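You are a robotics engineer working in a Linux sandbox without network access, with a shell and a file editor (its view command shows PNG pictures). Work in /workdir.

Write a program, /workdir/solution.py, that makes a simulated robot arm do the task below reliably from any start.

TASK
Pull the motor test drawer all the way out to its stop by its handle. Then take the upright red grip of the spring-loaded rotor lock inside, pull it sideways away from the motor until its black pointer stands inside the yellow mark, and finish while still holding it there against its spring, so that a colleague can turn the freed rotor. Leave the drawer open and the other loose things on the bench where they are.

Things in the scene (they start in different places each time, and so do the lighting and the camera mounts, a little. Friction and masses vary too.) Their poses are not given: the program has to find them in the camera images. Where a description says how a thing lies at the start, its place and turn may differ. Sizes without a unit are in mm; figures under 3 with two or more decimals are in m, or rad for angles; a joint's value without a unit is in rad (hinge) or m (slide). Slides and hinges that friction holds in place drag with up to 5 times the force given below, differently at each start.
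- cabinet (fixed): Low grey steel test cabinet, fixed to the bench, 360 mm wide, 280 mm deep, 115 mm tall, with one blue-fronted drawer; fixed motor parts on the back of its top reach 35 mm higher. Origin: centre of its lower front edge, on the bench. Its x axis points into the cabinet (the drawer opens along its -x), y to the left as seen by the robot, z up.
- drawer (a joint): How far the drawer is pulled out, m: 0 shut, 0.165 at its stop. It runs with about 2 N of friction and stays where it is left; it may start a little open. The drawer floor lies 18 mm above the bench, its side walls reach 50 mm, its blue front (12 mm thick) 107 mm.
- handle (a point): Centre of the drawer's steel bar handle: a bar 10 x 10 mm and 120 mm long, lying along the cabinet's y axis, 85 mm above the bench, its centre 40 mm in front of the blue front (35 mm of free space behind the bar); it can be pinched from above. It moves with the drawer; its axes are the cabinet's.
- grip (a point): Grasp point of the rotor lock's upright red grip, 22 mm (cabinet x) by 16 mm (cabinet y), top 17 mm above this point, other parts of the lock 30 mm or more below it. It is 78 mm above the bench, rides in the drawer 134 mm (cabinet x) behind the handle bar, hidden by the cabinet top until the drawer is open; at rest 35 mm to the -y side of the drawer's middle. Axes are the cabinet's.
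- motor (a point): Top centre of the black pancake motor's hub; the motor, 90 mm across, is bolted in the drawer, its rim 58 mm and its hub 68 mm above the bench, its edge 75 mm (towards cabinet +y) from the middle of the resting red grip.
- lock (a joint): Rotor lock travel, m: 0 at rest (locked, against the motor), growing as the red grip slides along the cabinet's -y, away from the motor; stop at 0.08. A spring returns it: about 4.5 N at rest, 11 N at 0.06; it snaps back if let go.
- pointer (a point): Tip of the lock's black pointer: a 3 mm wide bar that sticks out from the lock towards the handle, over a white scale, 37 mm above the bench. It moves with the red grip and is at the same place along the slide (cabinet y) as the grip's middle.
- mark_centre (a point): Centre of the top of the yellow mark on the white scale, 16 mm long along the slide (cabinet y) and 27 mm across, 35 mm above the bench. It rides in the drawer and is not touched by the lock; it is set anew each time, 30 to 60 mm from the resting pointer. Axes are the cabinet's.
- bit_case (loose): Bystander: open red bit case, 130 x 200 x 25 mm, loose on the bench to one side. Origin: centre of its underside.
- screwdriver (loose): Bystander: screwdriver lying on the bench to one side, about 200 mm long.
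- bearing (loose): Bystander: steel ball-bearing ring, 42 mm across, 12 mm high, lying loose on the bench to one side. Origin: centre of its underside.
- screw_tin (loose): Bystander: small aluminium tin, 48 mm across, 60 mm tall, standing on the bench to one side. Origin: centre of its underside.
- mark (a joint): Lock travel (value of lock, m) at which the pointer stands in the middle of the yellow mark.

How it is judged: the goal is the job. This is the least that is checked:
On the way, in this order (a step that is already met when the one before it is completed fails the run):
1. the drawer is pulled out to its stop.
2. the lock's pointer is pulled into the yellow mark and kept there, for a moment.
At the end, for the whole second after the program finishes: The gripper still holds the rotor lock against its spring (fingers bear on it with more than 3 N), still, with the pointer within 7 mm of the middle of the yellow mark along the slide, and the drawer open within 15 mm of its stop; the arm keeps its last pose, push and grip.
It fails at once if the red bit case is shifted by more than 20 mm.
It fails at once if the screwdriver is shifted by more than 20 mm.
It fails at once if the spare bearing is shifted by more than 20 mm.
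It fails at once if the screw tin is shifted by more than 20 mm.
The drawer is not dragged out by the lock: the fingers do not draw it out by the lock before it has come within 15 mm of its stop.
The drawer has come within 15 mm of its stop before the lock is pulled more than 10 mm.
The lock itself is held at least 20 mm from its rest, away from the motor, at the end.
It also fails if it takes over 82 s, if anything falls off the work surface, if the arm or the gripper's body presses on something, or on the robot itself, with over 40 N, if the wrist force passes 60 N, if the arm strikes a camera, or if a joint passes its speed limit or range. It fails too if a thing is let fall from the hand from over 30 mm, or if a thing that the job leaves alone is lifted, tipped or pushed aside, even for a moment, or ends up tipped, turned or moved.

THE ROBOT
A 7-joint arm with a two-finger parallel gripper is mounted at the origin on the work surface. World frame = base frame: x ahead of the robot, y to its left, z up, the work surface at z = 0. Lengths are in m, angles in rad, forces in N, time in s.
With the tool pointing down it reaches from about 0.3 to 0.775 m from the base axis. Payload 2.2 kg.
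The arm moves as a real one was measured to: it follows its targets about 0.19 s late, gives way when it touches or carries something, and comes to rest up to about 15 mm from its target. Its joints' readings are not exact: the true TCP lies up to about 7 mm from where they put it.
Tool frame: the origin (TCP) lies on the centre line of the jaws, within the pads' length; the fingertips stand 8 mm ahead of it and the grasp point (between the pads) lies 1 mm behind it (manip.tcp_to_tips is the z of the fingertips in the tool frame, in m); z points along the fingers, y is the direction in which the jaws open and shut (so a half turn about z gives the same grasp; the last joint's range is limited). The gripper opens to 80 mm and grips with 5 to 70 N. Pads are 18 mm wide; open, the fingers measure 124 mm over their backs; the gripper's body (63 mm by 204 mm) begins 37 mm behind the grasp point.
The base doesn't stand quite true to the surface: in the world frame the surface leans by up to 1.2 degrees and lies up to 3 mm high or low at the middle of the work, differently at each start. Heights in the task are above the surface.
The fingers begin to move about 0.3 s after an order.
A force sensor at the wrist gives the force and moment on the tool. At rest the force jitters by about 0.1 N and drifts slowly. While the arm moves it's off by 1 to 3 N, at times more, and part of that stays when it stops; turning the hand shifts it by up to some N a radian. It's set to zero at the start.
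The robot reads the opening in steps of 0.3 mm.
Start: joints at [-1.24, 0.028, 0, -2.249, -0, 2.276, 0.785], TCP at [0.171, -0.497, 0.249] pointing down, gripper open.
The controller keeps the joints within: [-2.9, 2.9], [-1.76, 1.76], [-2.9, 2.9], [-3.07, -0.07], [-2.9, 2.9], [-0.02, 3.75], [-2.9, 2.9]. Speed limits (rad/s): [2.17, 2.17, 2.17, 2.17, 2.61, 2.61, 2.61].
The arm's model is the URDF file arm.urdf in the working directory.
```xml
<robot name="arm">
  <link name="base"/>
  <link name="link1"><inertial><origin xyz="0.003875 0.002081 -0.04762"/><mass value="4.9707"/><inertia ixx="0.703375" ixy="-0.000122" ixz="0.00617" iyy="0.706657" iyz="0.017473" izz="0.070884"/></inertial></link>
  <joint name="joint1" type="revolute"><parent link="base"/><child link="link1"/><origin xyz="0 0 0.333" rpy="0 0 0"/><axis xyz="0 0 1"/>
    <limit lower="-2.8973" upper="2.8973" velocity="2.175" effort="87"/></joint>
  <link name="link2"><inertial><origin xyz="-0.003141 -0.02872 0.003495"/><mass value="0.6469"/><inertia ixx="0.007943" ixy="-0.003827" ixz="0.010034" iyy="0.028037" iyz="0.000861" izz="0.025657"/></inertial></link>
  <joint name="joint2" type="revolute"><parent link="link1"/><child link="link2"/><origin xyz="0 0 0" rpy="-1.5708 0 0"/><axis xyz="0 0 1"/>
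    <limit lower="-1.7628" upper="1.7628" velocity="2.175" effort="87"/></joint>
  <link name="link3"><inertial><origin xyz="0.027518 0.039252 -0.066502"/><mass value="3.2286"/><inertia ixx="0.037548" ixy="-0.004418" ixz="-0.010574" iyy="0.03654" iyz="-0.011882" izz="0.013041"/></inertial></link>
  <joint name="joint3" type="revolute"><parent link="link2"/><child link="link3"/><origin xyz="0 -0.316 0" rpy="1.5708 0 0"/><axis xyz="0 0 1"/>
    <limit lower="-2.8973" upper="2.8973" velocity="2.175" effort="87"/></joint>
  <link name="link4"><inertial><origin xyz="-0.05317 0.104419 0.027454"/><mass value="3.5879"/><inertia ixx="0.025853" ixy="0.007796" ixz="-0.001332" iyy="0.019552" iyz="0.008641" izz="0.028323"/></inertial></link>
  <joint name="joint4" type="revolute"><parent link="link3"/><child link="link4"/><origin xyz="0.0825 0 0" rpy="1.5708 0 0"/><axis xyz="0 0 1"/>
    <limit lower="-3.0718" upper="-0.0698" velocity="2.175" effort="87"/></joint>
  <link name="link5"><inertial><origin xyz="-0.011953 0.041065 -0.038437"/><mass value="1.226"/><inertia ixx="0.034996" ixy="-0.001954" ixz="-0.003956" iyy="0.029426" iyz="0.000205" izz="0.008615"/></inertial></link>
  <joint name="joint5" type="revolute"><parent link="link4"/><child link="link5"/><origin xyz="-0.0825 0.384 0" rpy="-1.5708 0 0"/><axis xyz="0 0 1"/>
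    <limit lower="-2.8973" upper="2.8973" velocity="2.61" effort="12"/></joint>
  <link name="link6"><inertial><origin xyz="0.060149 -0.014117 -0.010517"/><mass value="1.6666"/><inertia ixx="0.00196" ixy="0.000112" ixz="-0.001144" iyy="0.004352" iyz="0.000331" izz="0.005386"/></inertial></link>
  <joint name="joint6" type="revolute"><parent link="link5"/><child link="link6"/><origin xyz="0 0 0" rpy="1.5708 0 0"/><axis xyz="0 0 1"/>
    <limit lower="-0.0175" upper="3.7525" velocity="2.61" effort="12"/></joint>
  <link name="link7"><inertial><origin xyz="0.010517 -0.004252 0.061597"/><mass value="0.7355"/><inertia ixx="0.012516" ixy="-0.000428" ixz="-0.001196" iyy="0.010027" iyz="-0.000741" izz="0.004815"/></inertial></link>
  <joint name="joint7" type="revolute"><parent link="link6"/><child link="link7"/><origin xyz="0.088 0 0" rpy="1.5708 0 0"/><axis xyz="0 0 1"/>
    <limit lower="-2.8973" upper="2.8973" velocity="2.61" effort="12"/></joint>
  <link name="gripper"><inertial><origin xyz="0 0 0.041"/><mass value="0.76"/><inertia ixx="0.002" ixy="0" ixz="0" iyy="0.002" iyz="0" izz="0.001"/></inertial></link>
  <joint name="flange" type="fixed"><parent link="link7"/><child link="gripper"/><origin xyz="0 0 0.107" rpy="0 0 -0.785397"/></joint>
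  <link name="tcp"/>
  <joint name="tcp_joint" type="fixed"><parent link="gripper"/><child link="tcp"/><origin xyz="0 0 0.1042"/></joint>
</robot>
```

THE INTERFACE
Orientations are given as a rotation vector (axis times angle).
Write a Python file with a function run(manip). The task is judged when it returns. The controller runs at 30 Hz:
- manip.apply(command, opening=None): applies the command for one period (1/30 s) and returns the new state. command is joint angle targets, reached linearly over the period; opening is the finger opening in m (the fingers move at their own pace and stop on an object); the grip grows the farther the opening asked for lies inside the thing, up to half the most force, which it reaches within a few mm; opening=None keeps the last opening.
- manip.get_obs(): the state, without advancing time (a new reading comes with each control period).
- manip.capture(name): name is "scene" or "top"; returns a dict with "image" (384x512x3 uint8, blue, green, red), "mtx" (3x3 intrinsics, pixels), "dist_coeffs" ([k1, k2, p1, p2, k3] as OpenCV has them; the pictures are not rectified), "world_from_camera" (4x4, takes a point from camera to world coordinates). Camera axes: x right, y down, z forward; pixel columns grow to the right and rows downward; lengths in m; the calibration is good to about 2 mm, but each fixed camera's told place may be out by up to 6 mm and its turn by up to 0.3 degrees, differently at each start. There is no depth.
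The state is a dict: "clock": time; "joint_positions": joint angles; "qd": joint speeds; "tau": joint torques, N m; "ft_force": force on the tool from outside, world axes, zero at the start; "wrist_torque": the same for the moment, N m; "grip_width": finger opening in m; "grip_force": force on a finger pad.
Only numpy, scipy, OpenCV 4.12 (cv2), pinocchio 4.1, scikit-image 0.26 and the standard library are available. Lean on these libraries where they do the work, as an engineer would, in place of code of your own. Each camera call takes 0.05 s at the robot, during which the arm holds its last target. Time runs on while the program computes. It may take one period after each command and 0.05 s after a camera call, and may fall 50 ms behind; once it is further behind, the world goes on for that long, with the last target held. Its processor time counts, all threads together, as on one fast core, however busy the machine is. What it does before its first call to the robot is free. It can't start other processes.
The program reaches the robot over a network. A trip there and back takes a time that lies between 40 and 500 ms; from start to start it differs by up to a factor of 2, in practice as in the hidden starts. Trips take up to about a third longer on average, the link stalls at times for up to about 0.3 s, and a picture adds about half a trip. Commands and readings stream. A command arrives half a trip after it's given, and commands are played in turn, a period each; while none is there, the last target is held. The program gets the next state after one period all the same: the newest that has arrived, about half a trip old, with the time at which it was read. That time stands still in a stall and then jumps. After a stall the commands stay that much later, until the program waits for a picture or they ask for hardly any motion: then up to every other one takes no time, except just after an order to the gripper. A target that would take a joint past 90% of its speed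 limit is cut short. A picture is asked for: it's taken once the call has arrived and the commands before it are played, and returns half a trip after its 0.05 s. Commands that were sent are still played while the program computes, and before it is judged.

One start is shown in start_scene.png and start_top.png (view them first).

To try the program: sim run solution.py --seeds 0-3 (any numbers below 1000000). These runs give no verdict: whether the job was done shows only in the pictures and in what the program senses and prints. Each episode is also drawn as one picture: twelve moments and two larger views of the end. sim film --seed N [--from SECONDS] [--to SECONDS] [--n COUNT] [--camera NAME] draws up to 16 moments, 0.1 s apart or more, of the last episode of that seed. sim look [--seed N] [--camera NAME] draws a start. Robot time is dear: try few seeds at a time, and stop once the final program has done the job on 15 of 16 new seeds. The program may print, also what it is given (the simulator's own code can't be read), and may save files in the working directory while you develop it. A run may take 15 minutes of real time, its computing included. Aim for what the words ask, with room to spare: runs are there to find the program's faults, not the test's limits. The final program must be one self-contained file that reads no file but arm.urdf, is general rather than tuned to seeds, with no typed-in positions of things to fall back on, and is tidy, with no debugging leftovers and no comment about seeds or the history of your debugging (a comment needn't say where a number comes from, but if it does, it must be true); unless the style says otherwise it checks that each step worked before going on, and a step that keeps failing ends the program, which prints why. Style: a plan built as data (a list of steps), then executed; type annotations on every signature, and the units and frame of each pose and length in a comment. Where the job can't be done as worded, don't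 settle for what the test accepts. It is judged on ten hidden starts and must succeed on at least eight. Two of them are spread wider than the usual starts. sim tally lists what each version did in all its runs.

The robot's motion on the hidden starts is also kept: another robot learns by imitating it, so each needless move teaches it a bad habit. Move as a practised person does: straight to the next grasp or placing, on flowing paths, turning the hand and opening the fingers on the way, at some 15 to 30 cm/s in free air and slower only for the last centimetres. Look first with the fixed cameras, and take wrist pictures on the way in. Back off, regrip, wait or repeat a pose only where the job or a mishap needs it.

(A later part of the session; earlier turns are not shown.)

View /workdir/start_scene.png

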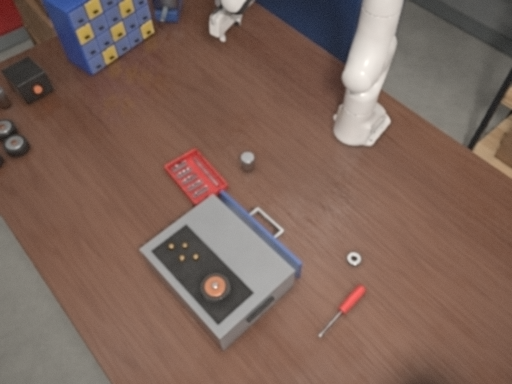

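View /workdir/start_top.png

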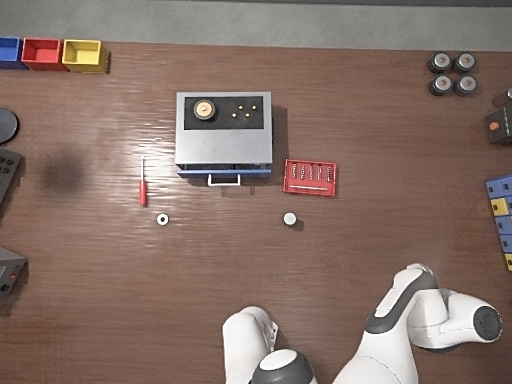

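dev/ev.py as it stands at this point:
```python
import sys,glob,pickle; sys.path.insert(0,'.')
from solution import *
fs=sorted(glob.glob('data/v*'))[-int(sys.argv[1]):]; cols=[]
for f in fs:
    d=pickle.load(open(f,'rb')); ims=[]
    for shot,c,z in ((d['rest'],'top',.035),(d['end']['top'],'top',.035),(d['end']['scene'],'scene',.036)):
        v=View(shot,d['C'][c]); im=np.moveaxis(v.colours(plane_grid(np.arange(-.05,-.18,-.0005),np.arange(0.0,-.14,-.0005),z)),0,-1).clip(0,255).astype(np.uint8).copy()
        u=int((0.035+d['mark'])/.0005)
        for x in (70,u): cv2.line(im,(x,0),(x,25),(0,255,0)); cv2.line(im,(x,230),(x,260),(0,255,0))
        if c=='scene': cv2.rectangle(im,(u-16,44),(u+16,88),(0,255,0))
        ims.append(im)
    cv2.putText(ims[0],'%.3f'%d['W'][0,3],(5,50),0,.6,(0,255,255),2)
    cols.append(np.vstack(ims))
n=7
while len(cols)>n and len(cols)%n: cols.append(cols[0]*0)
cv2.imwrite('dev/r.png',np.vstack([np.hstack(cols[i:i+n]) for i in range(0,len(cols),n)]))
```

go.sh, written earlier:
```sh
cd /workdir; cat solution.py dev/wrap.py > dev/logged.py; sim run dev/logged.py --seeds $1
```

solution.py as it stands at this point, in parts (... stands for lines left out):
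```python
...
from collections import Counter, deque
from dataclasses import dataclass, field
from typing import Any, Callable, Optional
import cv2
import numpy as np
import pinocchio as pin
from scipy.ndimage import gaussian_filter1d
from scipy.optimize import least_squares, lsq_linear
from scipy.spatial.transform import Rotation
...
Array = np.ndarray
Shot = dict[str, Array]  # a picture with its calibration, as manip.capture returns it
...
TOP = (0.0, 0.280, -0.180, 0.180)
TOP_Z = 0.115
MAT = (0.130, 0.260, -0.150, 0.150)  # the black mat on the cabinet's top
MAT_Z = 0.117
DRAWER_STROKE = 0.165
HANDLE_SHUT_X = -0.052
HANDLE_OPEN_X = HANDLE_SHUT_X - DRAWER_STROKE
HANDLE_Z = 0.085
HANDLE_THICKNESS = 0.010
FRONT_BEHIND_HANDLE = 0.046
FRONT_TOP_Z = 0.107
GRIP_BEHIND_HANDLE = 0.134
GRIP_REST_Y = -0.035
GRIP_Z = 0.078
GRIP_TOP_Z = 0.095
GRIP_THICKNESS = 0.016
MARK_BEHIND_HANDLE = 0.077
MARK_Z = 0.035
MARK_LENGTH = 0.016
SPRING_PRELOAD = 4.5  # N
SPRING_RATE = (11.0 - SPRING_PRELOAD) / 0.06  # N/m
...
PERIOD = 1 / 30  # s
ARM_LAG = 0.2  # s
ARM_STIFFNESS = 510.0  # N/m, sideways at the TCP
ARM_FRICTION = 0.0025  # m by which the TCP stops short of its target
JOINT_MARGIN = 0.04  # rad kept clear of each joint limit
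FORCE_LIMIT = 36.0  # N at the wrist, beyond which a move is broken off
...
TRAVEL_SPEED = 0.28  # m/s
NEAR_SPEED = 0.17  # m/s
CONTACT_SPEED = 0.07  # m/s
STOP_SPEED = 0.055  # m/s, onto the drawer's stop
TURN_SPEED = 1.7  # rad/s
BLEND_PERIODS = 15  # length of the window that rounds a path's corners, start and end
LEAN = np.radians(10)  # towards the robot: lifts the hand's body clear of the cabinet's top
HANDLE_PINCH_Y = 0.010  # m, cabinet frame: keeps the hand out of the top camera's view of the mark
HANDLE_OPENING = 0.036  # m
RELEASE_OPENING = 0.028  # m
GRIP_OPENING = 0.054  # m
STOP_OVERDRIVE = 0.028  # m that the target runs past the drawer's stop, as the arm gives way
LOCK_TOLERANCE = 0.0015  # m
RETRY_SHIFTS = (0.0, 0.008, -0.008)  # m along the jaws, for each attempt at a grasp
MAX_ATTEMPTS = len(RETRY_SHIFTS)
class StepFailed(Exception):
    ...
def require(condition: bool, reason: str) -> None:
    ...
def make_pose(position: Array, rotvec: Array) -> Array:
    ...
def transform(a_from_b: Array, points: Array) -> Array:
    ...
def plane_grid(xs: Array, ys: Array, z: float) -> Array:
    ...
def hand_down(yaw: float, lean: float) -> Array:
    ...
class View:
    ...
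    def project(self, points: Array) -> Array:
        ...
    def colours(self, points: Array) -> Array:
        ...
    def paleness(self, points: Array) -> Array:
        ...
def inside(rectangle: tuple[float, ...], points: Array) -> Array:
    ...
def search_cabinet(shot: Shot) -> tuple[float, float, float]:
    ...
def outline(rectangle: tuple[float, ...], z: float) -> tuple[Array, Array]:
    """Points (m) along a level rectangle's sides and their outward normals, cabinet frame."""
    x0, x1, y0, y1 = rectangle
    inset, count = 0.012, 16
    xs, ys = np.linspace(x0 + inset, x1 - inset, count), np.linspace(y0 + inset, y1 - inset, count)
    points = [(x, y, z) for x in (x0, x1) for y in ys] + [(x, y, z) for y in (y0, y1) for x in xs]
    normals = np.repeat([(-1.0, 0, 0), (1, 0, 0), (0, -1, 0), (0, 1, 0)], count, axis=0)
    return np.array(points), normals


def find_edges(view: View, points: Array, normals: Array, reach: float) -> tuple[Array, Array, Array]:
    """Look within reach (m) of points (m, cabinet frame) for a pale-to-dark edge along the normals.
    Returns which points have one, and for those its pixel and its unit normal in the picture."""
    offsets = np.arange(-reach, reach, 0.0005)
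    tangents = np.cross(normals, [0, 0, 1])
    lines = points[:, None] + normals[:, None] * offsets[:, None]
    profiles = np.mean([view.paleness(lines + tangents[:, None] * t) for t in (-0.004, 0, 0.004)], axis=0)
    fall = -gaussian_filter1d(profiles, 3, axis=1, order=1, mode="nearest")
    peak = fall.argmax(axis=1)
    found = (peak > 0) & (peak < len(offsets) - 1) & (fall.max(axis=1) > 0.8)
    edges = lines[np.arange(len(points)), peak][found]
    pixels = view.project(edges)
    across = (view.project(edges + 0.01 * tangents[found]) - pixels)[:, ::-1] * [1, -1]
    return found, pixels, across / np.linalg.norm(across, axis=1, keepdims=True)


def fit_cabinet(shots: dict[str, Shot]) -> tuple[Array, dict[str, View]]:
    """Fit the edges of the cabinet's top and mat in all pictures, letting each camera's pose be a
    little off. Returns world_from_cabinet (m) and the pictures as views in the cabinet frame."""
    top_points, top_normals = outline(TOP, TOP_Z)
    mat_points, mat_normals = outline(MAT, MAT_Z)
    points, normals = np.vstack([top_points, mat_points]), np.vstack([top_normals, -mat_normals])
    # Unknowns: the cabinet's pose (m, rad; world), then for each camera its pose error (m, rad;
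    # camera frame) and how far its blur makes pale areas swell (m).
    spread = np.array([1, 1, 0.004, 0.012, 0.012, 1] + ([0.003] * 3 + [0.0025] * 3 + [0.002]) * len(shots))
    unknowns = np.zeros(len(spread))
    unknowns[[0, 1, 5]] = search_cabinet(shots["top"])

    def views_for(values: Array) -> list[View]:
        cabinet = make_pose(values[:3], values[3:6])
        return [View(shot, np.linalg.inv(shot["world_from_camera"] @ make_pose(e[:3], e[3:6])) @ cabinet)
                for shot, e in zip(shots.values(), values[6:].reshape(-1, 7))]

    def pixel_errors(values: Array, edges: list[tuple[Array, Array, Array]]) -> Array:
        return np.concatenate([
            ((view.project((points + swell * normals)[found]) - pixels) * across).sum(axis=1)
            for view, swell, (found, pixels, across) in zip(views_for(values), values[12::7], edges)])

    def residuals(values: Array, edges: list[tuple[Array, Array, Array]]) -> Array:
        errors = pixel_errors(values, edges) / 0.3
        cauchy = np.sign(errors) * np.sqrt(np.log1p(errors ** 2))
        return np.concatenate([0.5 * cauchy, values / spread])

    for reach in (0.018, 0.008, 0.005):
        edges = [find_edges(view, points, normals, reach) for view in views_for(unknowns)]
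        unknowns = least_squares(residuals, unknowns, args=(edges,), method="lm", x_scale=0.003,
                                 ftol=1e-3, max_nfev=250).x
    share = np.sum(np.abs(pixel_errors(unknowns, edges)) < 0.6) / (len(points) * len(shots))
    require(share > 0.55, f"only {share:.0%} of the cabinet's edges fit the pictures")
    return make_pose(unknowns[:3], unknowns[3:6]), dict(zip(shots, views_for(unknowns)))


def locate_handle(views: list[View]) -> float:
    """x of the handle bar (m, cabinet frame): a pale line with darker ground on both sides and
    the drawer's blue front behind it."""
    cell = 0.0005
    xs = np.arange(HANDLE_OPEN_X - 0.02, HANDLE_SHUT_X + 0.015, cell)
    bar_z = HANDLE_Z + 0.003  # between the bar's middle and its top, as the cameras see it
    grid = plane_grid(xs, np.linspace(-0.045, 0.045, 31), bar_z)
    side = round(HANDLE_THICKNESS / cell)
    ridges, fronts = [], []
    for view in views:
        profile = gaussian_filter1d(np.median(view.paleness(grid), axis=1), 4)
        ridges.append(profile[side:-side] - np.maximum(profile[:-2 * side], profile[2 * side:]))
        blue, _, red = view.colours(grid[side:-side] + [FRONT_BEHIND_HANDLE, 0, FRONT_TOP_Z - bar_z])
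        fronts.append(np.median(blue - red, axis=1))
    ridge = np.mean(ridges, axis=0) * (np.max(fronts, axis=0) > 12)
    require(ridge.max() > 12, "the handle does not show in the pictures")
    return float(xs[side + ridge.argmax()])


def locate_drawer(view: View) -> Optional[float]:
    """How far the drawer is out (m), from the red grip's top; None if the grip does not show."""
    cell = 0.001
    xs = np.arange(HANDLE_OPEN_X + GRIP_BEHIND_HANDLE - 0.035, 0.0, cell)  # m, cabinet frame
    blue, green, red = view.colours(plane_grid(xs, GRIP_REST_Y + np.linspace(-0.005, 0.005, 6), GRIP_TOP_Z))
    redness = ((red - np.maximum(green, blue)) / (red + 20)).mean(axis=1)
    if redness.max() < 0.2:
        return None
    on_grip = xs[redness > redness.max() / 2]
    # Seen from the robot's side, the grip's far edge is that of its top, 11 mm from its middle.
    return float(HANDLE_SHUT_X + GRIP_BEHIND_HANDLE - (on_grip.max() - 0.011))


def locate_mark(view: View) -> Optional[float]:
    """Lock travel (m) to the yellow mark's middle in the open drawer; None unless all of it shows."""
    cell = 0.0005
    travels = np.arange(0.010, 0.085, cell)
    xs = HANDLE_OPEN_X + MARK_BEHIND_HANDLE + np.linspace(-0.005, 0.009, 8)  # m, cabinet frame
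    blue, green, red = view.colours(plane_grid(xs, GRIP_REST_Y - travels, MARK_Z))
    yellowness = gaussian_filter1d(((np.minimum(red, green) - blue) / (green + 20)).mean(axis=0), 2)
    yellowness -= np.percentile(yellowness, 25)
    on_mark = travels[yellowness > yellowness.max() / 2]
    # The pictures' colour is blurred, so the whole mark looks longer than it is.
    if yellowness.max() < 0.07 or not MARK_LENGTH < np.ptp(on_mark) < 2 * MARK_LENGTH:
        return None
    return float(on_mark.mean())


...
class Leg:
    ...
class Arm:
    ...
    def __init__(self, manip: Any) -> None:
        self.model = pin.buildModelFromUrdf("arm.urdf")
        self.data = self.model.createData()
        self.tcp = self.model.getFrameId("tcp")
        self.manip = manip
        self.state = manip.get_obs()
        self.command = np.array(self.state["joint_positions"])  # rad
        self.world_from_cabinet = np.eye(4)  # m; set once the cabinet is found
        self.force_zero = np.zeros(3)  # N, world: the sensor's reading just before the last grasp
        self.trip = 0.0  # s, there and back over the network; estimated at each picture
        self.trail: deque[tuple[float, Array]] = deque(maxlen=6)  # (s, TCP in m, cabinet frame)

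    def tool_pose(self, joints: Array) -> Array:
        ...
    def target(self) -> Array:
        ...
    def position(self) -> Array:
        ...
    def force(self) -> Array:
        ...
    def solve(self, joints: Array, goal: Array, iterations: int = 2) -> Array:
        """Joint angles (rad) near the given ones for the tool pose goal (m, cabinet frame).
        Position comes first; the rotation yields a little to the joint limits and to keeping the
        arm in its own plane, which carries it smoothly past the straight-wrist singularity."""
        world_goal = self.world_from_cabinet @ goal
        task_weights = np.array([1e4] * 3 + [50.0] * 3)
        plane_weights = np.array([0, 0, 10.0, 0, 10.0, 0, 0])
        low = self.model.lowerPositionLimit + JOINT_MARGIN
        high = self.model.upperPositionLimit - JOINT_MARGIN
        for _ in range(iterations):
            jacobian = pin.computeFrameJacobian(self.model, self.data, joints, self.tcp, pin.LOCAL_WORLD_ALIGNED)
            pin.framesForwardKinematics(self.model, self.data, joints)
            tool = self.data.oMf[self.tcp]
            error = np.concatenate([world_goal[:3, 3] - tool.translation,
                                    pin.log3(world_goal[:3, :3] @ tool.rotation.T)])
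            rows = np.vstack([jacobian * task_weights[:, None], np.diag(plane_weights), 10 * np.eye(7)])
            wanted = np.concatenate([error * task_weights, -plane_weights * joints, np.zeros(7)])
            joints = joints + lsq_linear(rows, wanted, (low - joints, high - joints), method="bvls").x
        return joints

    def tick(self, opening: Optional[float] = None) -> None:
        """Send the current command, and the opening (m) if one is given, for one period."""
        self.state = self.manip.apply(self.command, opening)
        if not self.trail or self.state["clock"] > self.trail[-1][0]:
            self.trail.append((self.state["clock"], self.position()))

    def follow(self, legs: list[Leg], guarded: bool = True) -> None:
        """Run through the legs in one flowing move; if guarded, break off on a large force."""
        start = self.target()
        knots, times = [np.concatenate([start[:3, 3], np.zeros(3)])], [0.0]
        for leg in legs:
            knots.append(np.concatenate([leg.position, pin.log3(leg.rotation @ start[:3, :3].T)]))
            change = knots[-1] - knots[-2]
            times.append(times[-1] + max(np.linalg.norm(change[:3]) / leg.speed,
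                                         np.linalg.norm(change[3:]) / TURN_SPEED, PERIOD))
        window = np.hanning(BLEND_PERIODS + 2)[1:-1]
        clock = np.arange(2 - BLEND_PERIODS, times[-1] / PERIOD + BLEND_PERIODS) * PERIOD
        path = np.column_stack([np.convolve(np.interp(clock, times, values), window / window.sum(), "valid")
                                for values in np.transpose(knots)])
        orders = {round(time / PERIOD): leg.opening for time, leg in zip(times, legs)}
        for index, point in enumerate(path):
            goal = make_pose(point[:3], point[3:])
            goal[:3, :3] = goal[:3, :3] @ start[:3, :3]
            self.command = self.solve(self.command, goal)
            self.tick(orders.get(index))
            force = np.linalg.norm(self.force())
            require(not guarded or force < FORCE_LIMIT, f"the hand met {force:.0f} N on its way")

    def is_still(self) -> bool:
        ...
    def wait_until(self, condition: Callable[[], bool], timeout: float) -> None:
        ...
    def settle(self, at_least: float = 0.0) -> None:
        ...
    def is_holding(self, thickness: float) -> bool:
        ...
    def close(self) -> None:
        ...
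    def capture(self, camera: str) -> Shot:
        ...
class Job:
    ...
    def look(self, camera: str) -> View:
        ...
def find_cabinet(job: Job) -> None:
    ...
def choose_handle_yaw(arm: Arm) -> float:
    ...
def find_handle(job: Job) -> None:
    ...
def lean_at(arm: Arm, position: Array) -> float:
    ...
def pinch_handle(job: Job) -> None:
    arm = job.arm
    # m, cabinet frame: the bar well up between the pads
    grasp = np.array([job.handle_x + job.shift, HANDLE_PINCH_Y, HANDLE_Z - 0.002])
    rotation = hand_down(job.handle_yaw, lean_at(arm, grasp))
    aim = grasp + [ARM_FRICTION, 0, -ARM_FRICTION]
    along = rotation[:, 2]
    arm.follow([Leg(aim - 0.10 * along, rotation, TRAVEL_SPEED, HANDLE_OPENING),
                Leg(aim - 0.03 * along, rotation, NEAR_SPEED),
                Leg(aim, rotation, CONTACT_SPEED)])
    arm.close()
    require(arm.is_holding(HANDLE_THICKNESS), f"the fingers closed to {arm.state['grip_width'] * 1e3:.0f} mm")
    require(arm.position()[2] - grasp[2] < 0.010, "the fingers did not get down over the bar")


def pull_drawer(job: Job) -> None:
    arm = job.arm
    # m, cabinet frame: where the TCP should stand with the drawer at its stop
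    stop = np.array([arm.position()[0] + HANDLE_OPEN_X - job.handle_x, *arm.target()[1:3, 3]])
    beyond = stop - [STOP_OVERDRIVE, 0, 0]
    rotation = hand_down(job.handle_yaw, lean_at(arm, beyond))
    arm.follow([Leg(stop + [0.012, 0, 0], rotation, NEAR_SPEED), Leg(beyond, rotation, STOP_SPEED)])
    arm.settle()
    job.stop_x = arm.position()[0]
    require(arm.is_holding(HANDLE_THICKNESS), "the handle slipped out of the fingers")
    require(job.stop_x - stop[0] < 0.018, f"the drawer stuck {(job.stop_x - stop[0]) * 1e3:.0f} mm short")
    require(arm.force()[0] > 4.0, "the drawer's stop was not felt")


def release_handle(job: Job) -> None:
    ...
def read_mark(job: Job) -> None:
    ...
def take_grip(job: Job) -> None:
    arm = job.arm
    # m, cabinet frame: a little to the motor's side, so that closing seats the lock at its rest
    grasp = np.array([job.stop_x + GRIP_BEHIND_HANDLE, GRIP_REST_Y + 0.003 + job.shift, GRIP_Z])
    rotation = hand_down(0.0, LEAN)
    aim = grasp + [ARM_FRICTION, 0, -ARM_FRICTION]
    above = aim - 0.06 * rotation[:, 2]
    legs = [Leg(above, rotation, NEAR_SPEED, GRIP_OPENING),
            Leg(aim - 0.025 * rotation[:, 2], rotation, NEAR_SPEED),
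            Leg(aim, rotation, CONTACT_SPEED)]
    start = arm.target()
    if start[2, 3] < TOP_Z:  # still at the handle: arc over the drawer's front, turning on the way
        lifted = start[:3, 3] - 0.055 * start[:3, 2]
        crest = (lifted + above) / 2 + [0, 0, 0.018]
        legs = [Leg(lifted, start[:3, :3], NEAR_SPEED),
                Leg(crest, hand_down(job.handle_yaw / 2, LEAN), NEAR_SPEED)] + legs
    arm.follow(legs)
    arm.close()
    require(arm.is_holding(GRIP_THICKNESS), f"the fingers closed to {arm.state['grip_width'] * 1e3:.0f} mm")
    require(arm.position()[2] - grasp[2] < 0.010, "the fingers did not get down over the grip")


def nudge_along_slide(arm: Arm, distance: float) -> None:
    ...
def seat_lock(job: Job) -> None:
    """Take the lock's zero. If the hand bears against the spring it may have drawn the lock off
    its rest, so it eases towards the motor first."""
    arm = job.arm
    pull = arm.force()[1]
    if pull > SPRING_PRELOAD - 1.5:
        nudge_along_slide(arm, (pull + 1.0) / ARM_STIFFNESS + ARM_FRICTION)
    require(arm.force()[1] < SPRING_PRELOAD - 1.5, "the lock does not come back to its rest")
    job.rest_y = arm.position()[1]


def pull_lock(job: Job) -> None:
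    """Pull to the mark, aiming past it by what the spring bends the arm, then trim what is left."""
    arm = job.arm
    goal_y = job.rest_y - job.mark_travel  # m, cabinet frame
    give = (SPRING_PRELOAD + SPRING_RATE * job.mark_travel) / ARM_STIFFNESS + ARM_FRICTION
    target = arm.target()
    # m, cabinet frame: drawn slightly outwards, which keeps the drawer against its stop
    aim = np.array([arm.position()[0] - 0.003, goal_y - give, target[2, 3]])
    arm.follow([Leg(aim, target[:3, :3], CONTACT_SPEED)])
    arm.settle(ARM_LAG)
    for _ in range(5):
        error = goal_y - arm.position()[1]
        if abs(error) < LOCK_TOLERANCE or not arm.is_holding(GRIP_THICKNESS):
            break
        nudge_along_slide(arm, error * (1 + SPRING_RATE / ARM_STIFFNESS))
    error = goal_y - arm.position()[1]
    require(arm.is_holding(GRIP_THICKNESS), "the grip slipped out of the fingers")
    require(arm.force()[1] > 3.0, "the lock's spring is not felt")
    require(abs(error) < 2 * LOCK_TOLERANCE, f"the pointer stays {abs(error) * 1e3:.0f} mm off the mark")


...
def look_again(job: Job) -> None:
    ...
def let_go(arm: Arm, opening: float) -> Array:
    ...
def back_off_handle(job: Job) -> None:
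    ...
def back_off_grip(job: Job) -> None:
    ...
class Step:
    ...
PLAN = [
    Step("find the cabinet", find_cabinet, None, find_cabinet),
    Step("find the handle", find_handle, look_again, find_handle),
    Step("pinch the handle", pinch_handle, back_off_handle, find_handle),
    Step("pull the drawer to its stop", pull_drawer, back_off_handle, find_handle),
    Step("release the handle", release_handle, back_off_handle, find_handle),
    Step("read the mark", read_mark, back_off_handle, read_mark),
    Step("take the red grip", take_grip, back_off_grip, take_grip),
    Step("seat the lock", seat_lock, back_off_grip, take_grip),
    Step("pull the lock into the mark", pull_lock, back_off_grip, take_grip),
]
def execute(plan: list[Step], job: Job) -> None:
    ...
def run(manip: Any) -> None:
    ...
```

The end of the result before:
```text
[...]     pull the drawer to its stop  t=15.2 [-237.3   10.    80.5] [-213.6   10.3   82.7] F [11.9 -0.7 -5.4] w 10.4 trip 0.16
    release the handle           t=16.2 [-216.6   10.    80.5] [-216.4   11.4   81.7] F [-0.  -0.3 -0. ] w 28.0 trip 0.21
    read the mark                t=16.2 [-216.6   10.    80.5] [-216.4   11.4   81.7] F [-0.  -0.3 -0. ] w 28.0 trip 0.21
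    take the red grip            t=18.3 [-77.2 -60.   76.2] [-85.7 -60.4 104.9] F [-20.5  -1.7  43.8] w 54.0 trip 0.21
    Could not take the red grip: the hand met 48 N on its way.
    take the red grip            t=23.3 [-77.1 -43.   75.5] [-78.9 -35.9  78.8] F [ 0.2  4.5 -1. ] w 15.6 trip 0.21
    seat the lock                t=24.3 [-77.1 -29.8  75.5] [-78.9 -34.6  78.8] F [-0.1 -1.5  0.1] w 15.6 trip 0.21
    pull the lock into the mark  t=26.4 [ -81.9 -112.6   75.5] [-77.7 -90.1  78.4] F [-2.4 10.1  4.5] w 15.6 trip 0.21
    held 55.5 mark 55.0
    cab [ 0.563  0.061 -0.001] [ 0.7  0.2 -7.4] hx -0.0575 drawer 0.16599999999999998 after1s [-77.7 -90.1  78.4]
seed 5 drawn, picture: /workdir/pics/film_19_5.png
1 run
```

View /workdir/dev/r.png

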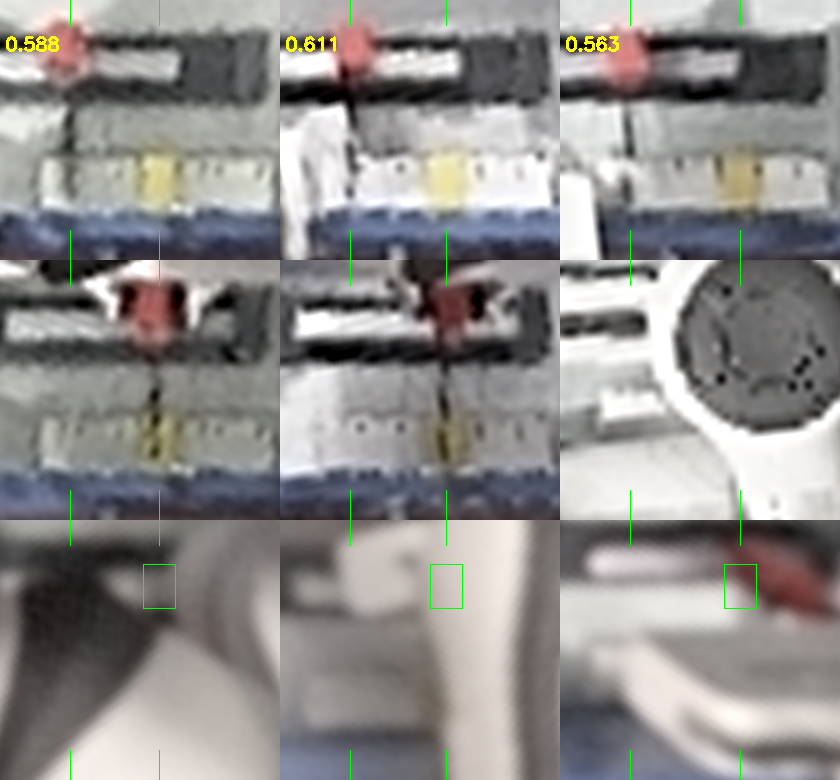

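```bash
cd /workdir; python3 - <<'E'
s=open('solution.py').read()
def rep(a,b):
    global s
    assert s.count(a)==1,(a,s.count(a)); s=s.replace(a,b)
rep('''        self.trail: deque[tuple[float, Array]] = deque(maxlen=6)  # (s, TCP in m, cabinet frame)
''','''        self.trail: deque[tuple[float, Array]] = deque(maxlen=6)  # (s, TCP in m, cabinet frame)
        self.loads: deque[float] = deque([0.0], maxlen=2)  # N: the latest wrist forces
''')
rep('''self.position()))
''','''self.position()))
            self.loads.append(float(np.linalg.norm(self.force())))
''')
rep('''            force = np.linalg.norm(self.force())
            require(not guarded or force < FORCE_LIMIT, f"the hand met {force:.0f} N on its way")''','''            load = min(self.loads)
            require(not guarded or load < FORCE_LIMIT, f"the hand met {load:.0f} N on its way")''')
rep("break off on a large force.","break off on a large, lasting force.")
rep("inset, count = 0.012, 16","inset, count = 0.012, 16  # m kept from the corners; points per side")
rep("offsets = np.arange(-reach, reach, 0.0005)","offsets = np.arange(-reach, reach, 0.0005)  # m along the normals")
rep("for reach in (0.018, 0.008, 0.005):","for reach in (0.018, 0.008, 0.005):  # m")
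rep('''    cell = 0.0005
    xs = np.arange(HANDLE_OPEN_X - 0.02, HANDLE_SHUT_X + 0.015, cell)''','''    cell = 0.0005  # m
    xs = np.arange(HANDLE_OPEN_X - 0.02, HANDLE_SHUT_X + 0.015, cell)  # m, cabinet frame''')
rep("0.003  # between the bar's","0.003  # m: between the bar's")
rep("    cell = 0.001\n","    cell = 0.001  # m\n")
rep('''    cell = 0.0005
    travels = np.arange(0.010, 0.085, cell)''','''    travels = np.arange(0.010, 0.085, 0.0005)  # m along the slide''')
rep("    give = (SPRING_PRELOAD + SPRING_RATE * job.mark_travel) / ARM_STIFFNESS + ARM_FRICTION","    give = (SPRING_PRELOAD + SPRING_RATE * job.mark_travel) / ARM_STIFFNESS + ARM_FRICTION  # m")
rep("    pull = arm.force()[1]\n","    pull = arm.force()[1]  # N, towards the motor\n")
rep("    # m, cabinet frame: the bar well up between the pads","    # Positions in m, cabinet frame. The grasp puts the bar well up between the pads.")
rep("    # m, cabinet frame: where the TCP should stand with the drawer at its stop","    # Positions in m, cabinet frame: the TCP with the drawer at its stop, and the target past it.")
rep("    # m, cabinet frame: a little to the motor's side, so that closing seats the lock at its rest","    # Positions in m, cabinet frame. The grasp lies a little to the motor's side, so that closing\n    # seats the lock at its rest.")
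rep("    # m, cabinet frame: drawn slightly outwards, which keeps the drawer against its stop","    # The aim (m, cabinet frame) lies slightly outwards, which keeps the drawer against its stop.")
open('solution.py','w').write(s)
E
cat > dev/kin.py <<'E'
import sys; sys.path.insert(0,'.')
import solution as S, numpy as np
S.require=lambda *a:None
class M:
    def __init__(s): s.q=np.array([-1.24,.028,0,-2.249,0,2.276,.785]); s.L=[s.q]; s.t=0
    def get_obs(s): return dict(clock=s.t,joint_positions=s.q,ft_force=np.zeros(3),grip_width=0.,grip_force=35)
    def apply(s,q,op=None): s.q=q.copy(); s.L.append(s.q); s.t+=1/30; return s.get_obs()
for x in (.5,.6,.73):
  for y in (-.25,0,.27):
    for dy in (-28,0,28):
        m=M(); a=S.Arm(m); a.world_from_cabinet=S.make_pose([x,y,0],[0,0,np.arctan2(y,x)*.5+np.radians(dy)]); j=S.Job(a); j.handle_yaw=S.choose_handle_yaw(a); j.handle_x=-.055; j.mark_travel=.06
        S.pinch_handle(j); S.pull_drawer(j); e=a.target(); j.stop_x=-.217; t=a.target(); a.follow([S.Leg(np.r_[-.22,t[1:3,3]],t[:3,:3],.28)]); S.take_grip(j); g=a.target(); j.rest_y=-.035; a.is_holding=lambda t:False; S.pull_lock(j)
        L=np.array(m.L); v=abs(np.diff(L,axis=0))*30/a.model.velocityLimit
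        print(x,y,dy,'%+.1f'%j.handle_yaw,'v %.2f j%d'%(v.max(),v.max(0).argmax()+1),'q4 %.2f q7 %.2f q3 %.2f'%(L[:,3].min(),L[:,6].max(),abs(L[:,2]).max()),np.round(e[:3,3]*1e3),np.round(np.degrees(e[:2,2])),np.round(np.degrees(g[:2,2])))
E
python3 dev/kin.py
```

```text
0.5 -0.25 -28 +1.6 v 0.65 j7 q4 -2.97 q7 1.10 q3 0.09 [-242.   10.   81.] [5. 2.] [10.  1.]
0.5 -0.25 0 -1.6 v 0.75 j7 q4 -3.00 q7 2.08 q3 0.11 [-242.   10.   81.] [ 4. -1.] [10. -1.]
0.5 -0.25 28 -1.6 v 1.22 j5 q4 -2.74 q7 1.44 q3 0.20 [-242.   10.   81.] [7. 0.] [ 9. -1.]
0.5 0 -28 +1.6 v 0.97 j3 q4 -3.00 q7 1.49 q3 0.19 [-242.   10.   81.] [2. 1.] [8. 2.]
0.5 0 0 -1.6 v 0.75 j7 q4 -3.03 q7 2.40 q3 0.09 [-242.   10.   80.] [-11.  -0.] [10. -0.]
0.5 0 28 -1.6 v 0.79 j3 q4 -3.03 q7 1.75 q3 0.20 [-242.   10.   80.] [ 1. -0.] [ 8. -1.]
0.5 0.27 -28 +1.6 v 0.88 j5 q4 -2.99 q7 1.82 q3 0.21 [-242.   10.   81.] [ 7. -0.] [9. 1.]
0.5 0.27 0 +1.6 v 0.65 j7 q4 -3.01 q7 1.08 q3 0.09 [-242.   10.   81.] [6. 2.] [10.  1.]
0.5 0.27 28 -1.6 v 0.75 j7 q4 -2.98 q7 2.07 q3 0.11 [-242.   10.   81.] [ 5. -2.] [10. -1.]
0.6 -0.25 -28 +1.6 v 0.80 j3 q4 -2.72 q7 1.13 q3 0.16 [-242.   10.   80.] [9. 2.] [10.  0.]
0.6 -0.25 0 -1.6 v 0.72 j7 q4 -2.78 q7 2.12 q3 0.10 [-242.   10.   80.] [ 9. -2.] [10. -0.]
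0.6 -0.25 28 -1.6 v 0.62 j7 q4 -2.51 q7 1.51 q3 0.20 [-242.   10.   80.] [ 8. -0.] [ 9. -0.]
0.6 0 -28 +1.6 v 1.09 j5 q4 -2.75 q7 1.44 q3 0.21 [-242.   10.   81.] [7. 1.] [9. 1.]
0.6 0 0 -1.6 v 0.70 j7 q4 -2.94 q7 2.39 q3 0.06 [-242.   10.   80.] [10.  0.] [10. -0.]
0.6 0 28 -1.6 v 1.21 j5 q4 -2.79 q7 1.75 q3 0.20 [-242.   10.   81.] [ 7. -2.] [ 9. -1.]
0.6 0.27 -28 +1.6 v 0.58 j7 q4 -2.85 q7 1.69 q3 0.19 [-242.   10.   80.] [9. 0.] [9. 0.]
0.6 0.27 0 -1.6 v 0.73 j7 q4 -2.83 q7 2.79 q3 0.13 [-242.   10.   80.] [9. 2.] [10.  0.]
0.6 0.27 28 -1.6 v 0.74 j3 q4 -2.78 q7 2.02 q3 0.14 [-242.   10.   80.] [ 9. -2.] [10. -0.]
0.73 -0.25 -28 +1.6 v 0.59 j7 q4 -2.33 q7 1.16 q3 0.12 [-242.   10.   80.] [10.  1.] [10.  0.]
0.73 -0.25 0 -1.6 v 0.67 j7 q4 -2.40 q7 2.17 q3 0.06 [-242.   10.   80.] [10. -0.] [10. -0.]
0.73 -0.25 28 -1.6 v 0.60 j7 q4 -2.27 q7 1.58 q3 0.15 [-242.   10.   80.] [ 9. -0.] [10. -0.]
0.73 0 -28 +1.6 v 0.58 j7 q4 -2.53 q7 1.38 q3 0.16 [-242.   10.   80.] [9. 1.] [10.  0.]
0.73 0 0 -1.6 v 0.69 j7 q4 -2.55 q7 2.38 q3 0.03 [-242.   10.   80.] [10.  0.] [10. -0.]
0.73 0 28 -1.6 v 0.63 j7 q4 -2.45 q7 1.77 q3 0.17 [-242.   10.   80.] [ 9. -1.] [10. -0.]
0.73 0.27 -28 +1.6 v 0.57 j7 q4 -2.70 q7 1.59 q3 0.14 [-242.   10.   80.] [9. 0.] [10.  0.]
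0.73 0.27 0 -1.6 v 0.71 j7 q4 -2.68 q7 2.69 q3 0.07 [-242.   10.   80.] [10.  0.] [10.  0.]
0.73 0.27 28 -1.6 v 0.65 j7 q4 -2.64 q7 1.99 q3 0.11 [-242.   10.   80.] [10. -1.] [10. -0.]
```

```bash
cd /workdir; sed -i 's/\[0, 0, 10.0, 0, 10.0, 0, 0\]/[0, 0, 30.0, 0, 30.0, 0, 0]/; s/rotation = hand_down(0.0, LEAN)/rotation = hand_down(0.0, 0.0)/; s|hand_down(job.handle_yaw / 2, LEAN)|hand_down(job.handle_yaw / 2, 0.0)|' solution.py; python3 dev/kin.py | cut -c1-110; bash dev/go.sh 8-10 | grep -v "find the\|read the\|seat the"; python3 dev/ev.py 3
```

View /workdir/dev/r.png

```text
0.5 -0.25 -28 +1.6 v 0.58 j7 q4 -2.98 q7 1.02 q3 0.03 [-242.   10.   81.] [5. 3.] [-0.  0.]
0.5 -0.25 0 -1.6 v 0.65 j7 q4 -3.00 q7 2.12 q3 0.02 [-242.   10.   81.] [ 4. -2.] [0. 0.]
0.5 -0.25 28 -1.6 v 0.74 j5 q4 -2.76 q7 1.57 q3 0.07 [-242.   10.   81.] [ 3. -3.] [0. 0.]
0.5 0 -28 +1.6 v 0.53 j7 q4 -3.00 q7 1.30 q3 0.05 [-242.   10.   81.] [2. 2.] [-0.  0.]
0.5 0 0 -1.6 v 0.71 j7 q4 -3.03 q7 2.39 q3 0.03 [-242.   10.   80.] [-11.  -0.] [0. 0.]
0.5 0 28 -1.6 v 0.60 j7 q4 -3.03 q7 1.83 q3 0.04 [-242.   10.   80.] [ 0. -0.] [0. 0.]
0.5 0.27 -28 +1.6 v 0.79 j5 q4 -2.99 q7 1.58 q3 0.08 [-242.   10.   81.] [3. 2.] [-0.  0.]
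0.5 0.27 0 +1.6 v 0.58 j7 q4 -3.01 q7 1.01 q3 0.03 [-242.   10.   81.] [6. 3.] [-0.  0.]
0.5 0.27 28 -1.6 v 0.64 j7 q4 -2.98 q7 2.11 q3 0.04 [-242.   10.   81.] [ 5. -2.] [0. 0.]
0.6 -0.25 -28 +1.6 v 0.59 j7 q4 -2.72 q7 1.06 q3 0.04 [-242.   10.   80.] [8. 4.] [-0.  0.]
0.6 -0.25 0 -1.6 v 0.65 j7 q4 -2.78 q7 2.15 q3 0.02 [-242.   10.   80.] [ 9. -3.] [0. 0.]
0.6 -0.25 28 -1.6 v 0.75 j1 q4 -2.52 q7 1.60 q3 0.08 [-242.   10.   80.] [ 5. -3.] [0. 0.]
0.6 0 -28 +1.6 v 0.56 j7 q4 -2.76 q7 1.29 q3 0.06 [-242.   10.   80.] [5. 4.] [-0.  0.]
0.6 0 0 -1.6 v 0.68 j7 q4 -2.94 q7 2.38 q3 0.02 [-242.   10.   80.] [10.  0.] [0. 0.]
0.6 0 28 -1.6 v 0.61 j7 q4 -2.81 q7 1.83 q3 0.05 [-242.   10.   80.] [ 5. -4.] [0. 0.]
0.6 0.27 -28 +1.6 v 0.77 j1 q4 -2.85 q7 1.53 q3 0.08 [-242.   10.   80.] [5. 2.] [-0.  0.]
0.6 0.27 0 -1.6 v 0.71 j7 q4 -2.83 q7 2.72 q3 0.03 [-242.   10.   80.] [9. 3.] [-0.  0.]
0.6 0.27 28 -1.6 v 0.64 j7 q4 -2.78 q7 2.06 q3 0.03 [-242.   10.   80.] [ 8. -3.] [0. 0.]
0.73 -0.25 -28 +1.6 v 0.59 j7 q4 -2.33 q7 1.10 q3 0.05 [-242.   10.   80.] [8. 3.] [-0.  0.]
0.73 -0.25 0 -1.6 v 0.65 j7 q4 -2.40 q7 2.18 q3 0.02 [-242.   10.   80.] [10. -1.] [0. 0.]
0.73 -0.25 28 -1.6 v 0.62 j1 q4 -2.27 q7 1.63 q3 0.08 [-242.   10.   80.] [ 7. -2.] [0. 0.]
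0.73 0 -28 +1.6 v 0.64 j1 q4 -2.53 q7 1.29 q3 0.07 [-242.   10.   80.] [7. 3.] [-0.  0.]
0.73 0 0 -1.6 v 0.67 j7 q4 -2.55 q7 2.38 q3 0.01 [-242.   10.   80.] [10.  0.] [0. 0.]
0.73 0 28 -1.6 v 0.64 j1 q4 -2.45 q7 1.82 q3 0.07 [-242.   10.   80.] [ 7. -3.] [0. 0.]
0.73 0.27 -28 +1.6 v 0.57 j1 q4 -2.70 q7 1.49 q3 0.09 [-242.   10.   80.] [7. 2.] [-0.  0.]
0.73 0.27 0 -1.6 v 0.69 j7 q4 -2.68 q7 2.65 q3 0.03 [-242.   10.   80.] [9. 2.] [-0.  0.]
0.73 0.27 28 -1.6 v 0.64 j7 q4 -2.64 q7 2.02 q3 0.05 [-242.   10.   80.] [ 9. -2.] [0. 0.]
seed 8: ran (16.58 s, 0.09 s of it while the program computed)
  peaks (forces smoothed over 0.04 s; joint_speed as a share of its limit): {'wrist_N': 19.93, 'joint_speed': 0.67}
  printed:
    pinch the handle             t=5.4 [-57.   10.   80.5] [-56.7  10.5  84.6] F [0.8 0.9 1. ] w 10.4 trip 0.16
    pull the drawer to its stop  t=7.7 [-242.2   10.    80.5] [-215.7   11.5   84.9] F [13.  -0.3 -4.6] w 10.7 trip 0.16
    release the handle           t=8.5 [-218.7   10.    80.5] [-219.4   11.7   82.9] F [ 0.1  0.  -0.2] w 28.0 trip 0.16
    take the red grip            t=11.9 [-79.2 -32.   75.5] [-81.7 -34.6  79.4] F [-2.8 -1.1  2.1] w 15.9 trip 0.16
    pull the lock into the mark  t=13.7 [-84.7 -95.9  75.5] [-82.  -76.2  79.2] F [2.3 8.8 0.1] w 15.9 trip 0.16
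    held 41.6 mark 41.3
    cab [ 0.591  0.069 -0.002] [-0.3  0.   9.8] hx -0.0595 drawer 0.16699999999999998 after1s [-82.  -76.2  79.3]
seed 9: ran (15.93 s, 0.09 s of it while the program computed)
  peaks (forces smoothed over 0.04 s; joint_speed as a share of its limit): {'wrist_N': 17.09, 'joint_speed': 0.62}
  printed:
    pinch the handle             t=4.4 [-80.5  10.   80.5] [-84.   10.9  83.9] F [ 0.3  0.5 -0. ] w 10.4 trip 0.13
    pull the drawer to its stop  t=6.5 [-246.    10.    80.5] [-217.9   11.2   84. ] F [14.3 -0.6 -5.8] w 10.4 trip 0.13
    release the handle           t=7.3 [-220.9   10.    80.5] [-221.9    9.6   82.6] F [-0.2 -0.2 -0.1] w 28.0 trip 0.16
    take the red grip            t=10.7 [-81.4 -32.   75.5] [-83.3 -43.1  79.4] F [-1.2 -5.1  1. ] w 15.9 trip 0.16
    pull the lock into the mark  t=13.0 [ -86.3 -126.2   75.5] [ -84.  -102.9   79.8] F [-0.9 10.9  2.8] w 15.9 trip 0.16
    held 59.8 mark 59.3
    cab [ 0.615 -0.143 -0.002] [-0.2  0.5  9.5] hx -0.083 drawer 0.16499999999999998 after1s [ -84.  -102.9   79.8]
seed 10: ran (16.26 s, 0.08 s of it while the program computed)
  peaks (forces smoothed over 0.04 s; joint_speed as a share of its limit): {'wrist_N': 19.47, 'joint_speed': 0.67}
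  printed:
    pinch the handle             t=5.1 [-84.   10.   80.5] [-82.9  10.7  84.8] F [ 0.3 -0.   1.6] w 10.4 trip 0.14
    pull the drawer to its stop  t=7.3 [-241.4   10.    80.5] [-213.7   11.4   84.6] F [14.9  2.1 -5.1] w 10.7 trip 0.14
    release the handle           t=8.2 [-216.7   10.    80.5] [-217.5   11.    82.4] F [-0.1  0.4 -0.2] w 28.0 trip 0.16
    take the red grip            t=11.6 [-77.2 -32.   75.5] [-80.7 -40.2  79.5] F [-1.3 -4.4  0.6] w 15.9 trip 0.16
    pull the lock into the mark  t=13.4 [-83.7 -98.8  75.5] [-81.  -78.9  79.4] F [ 4.   8.5 -1.3] w 15.9 trip 0.16
    held 38.7 mark 39.0
    cab [ 0.647 -0.109 -0.003] [  0.2   0.6 -12.3] hx -0.0865 drawer 0.16599999999999998 after1s [-81.  -78.9  79.4]
seed 8 drawn, picture: /workdir/pics/film_22_8.png
seed 9 drawn, picture: /workdir/pics/film_22_9.png
seed 10 drawn, picture: /workdir/pics/film_22_10.png
3 run
```

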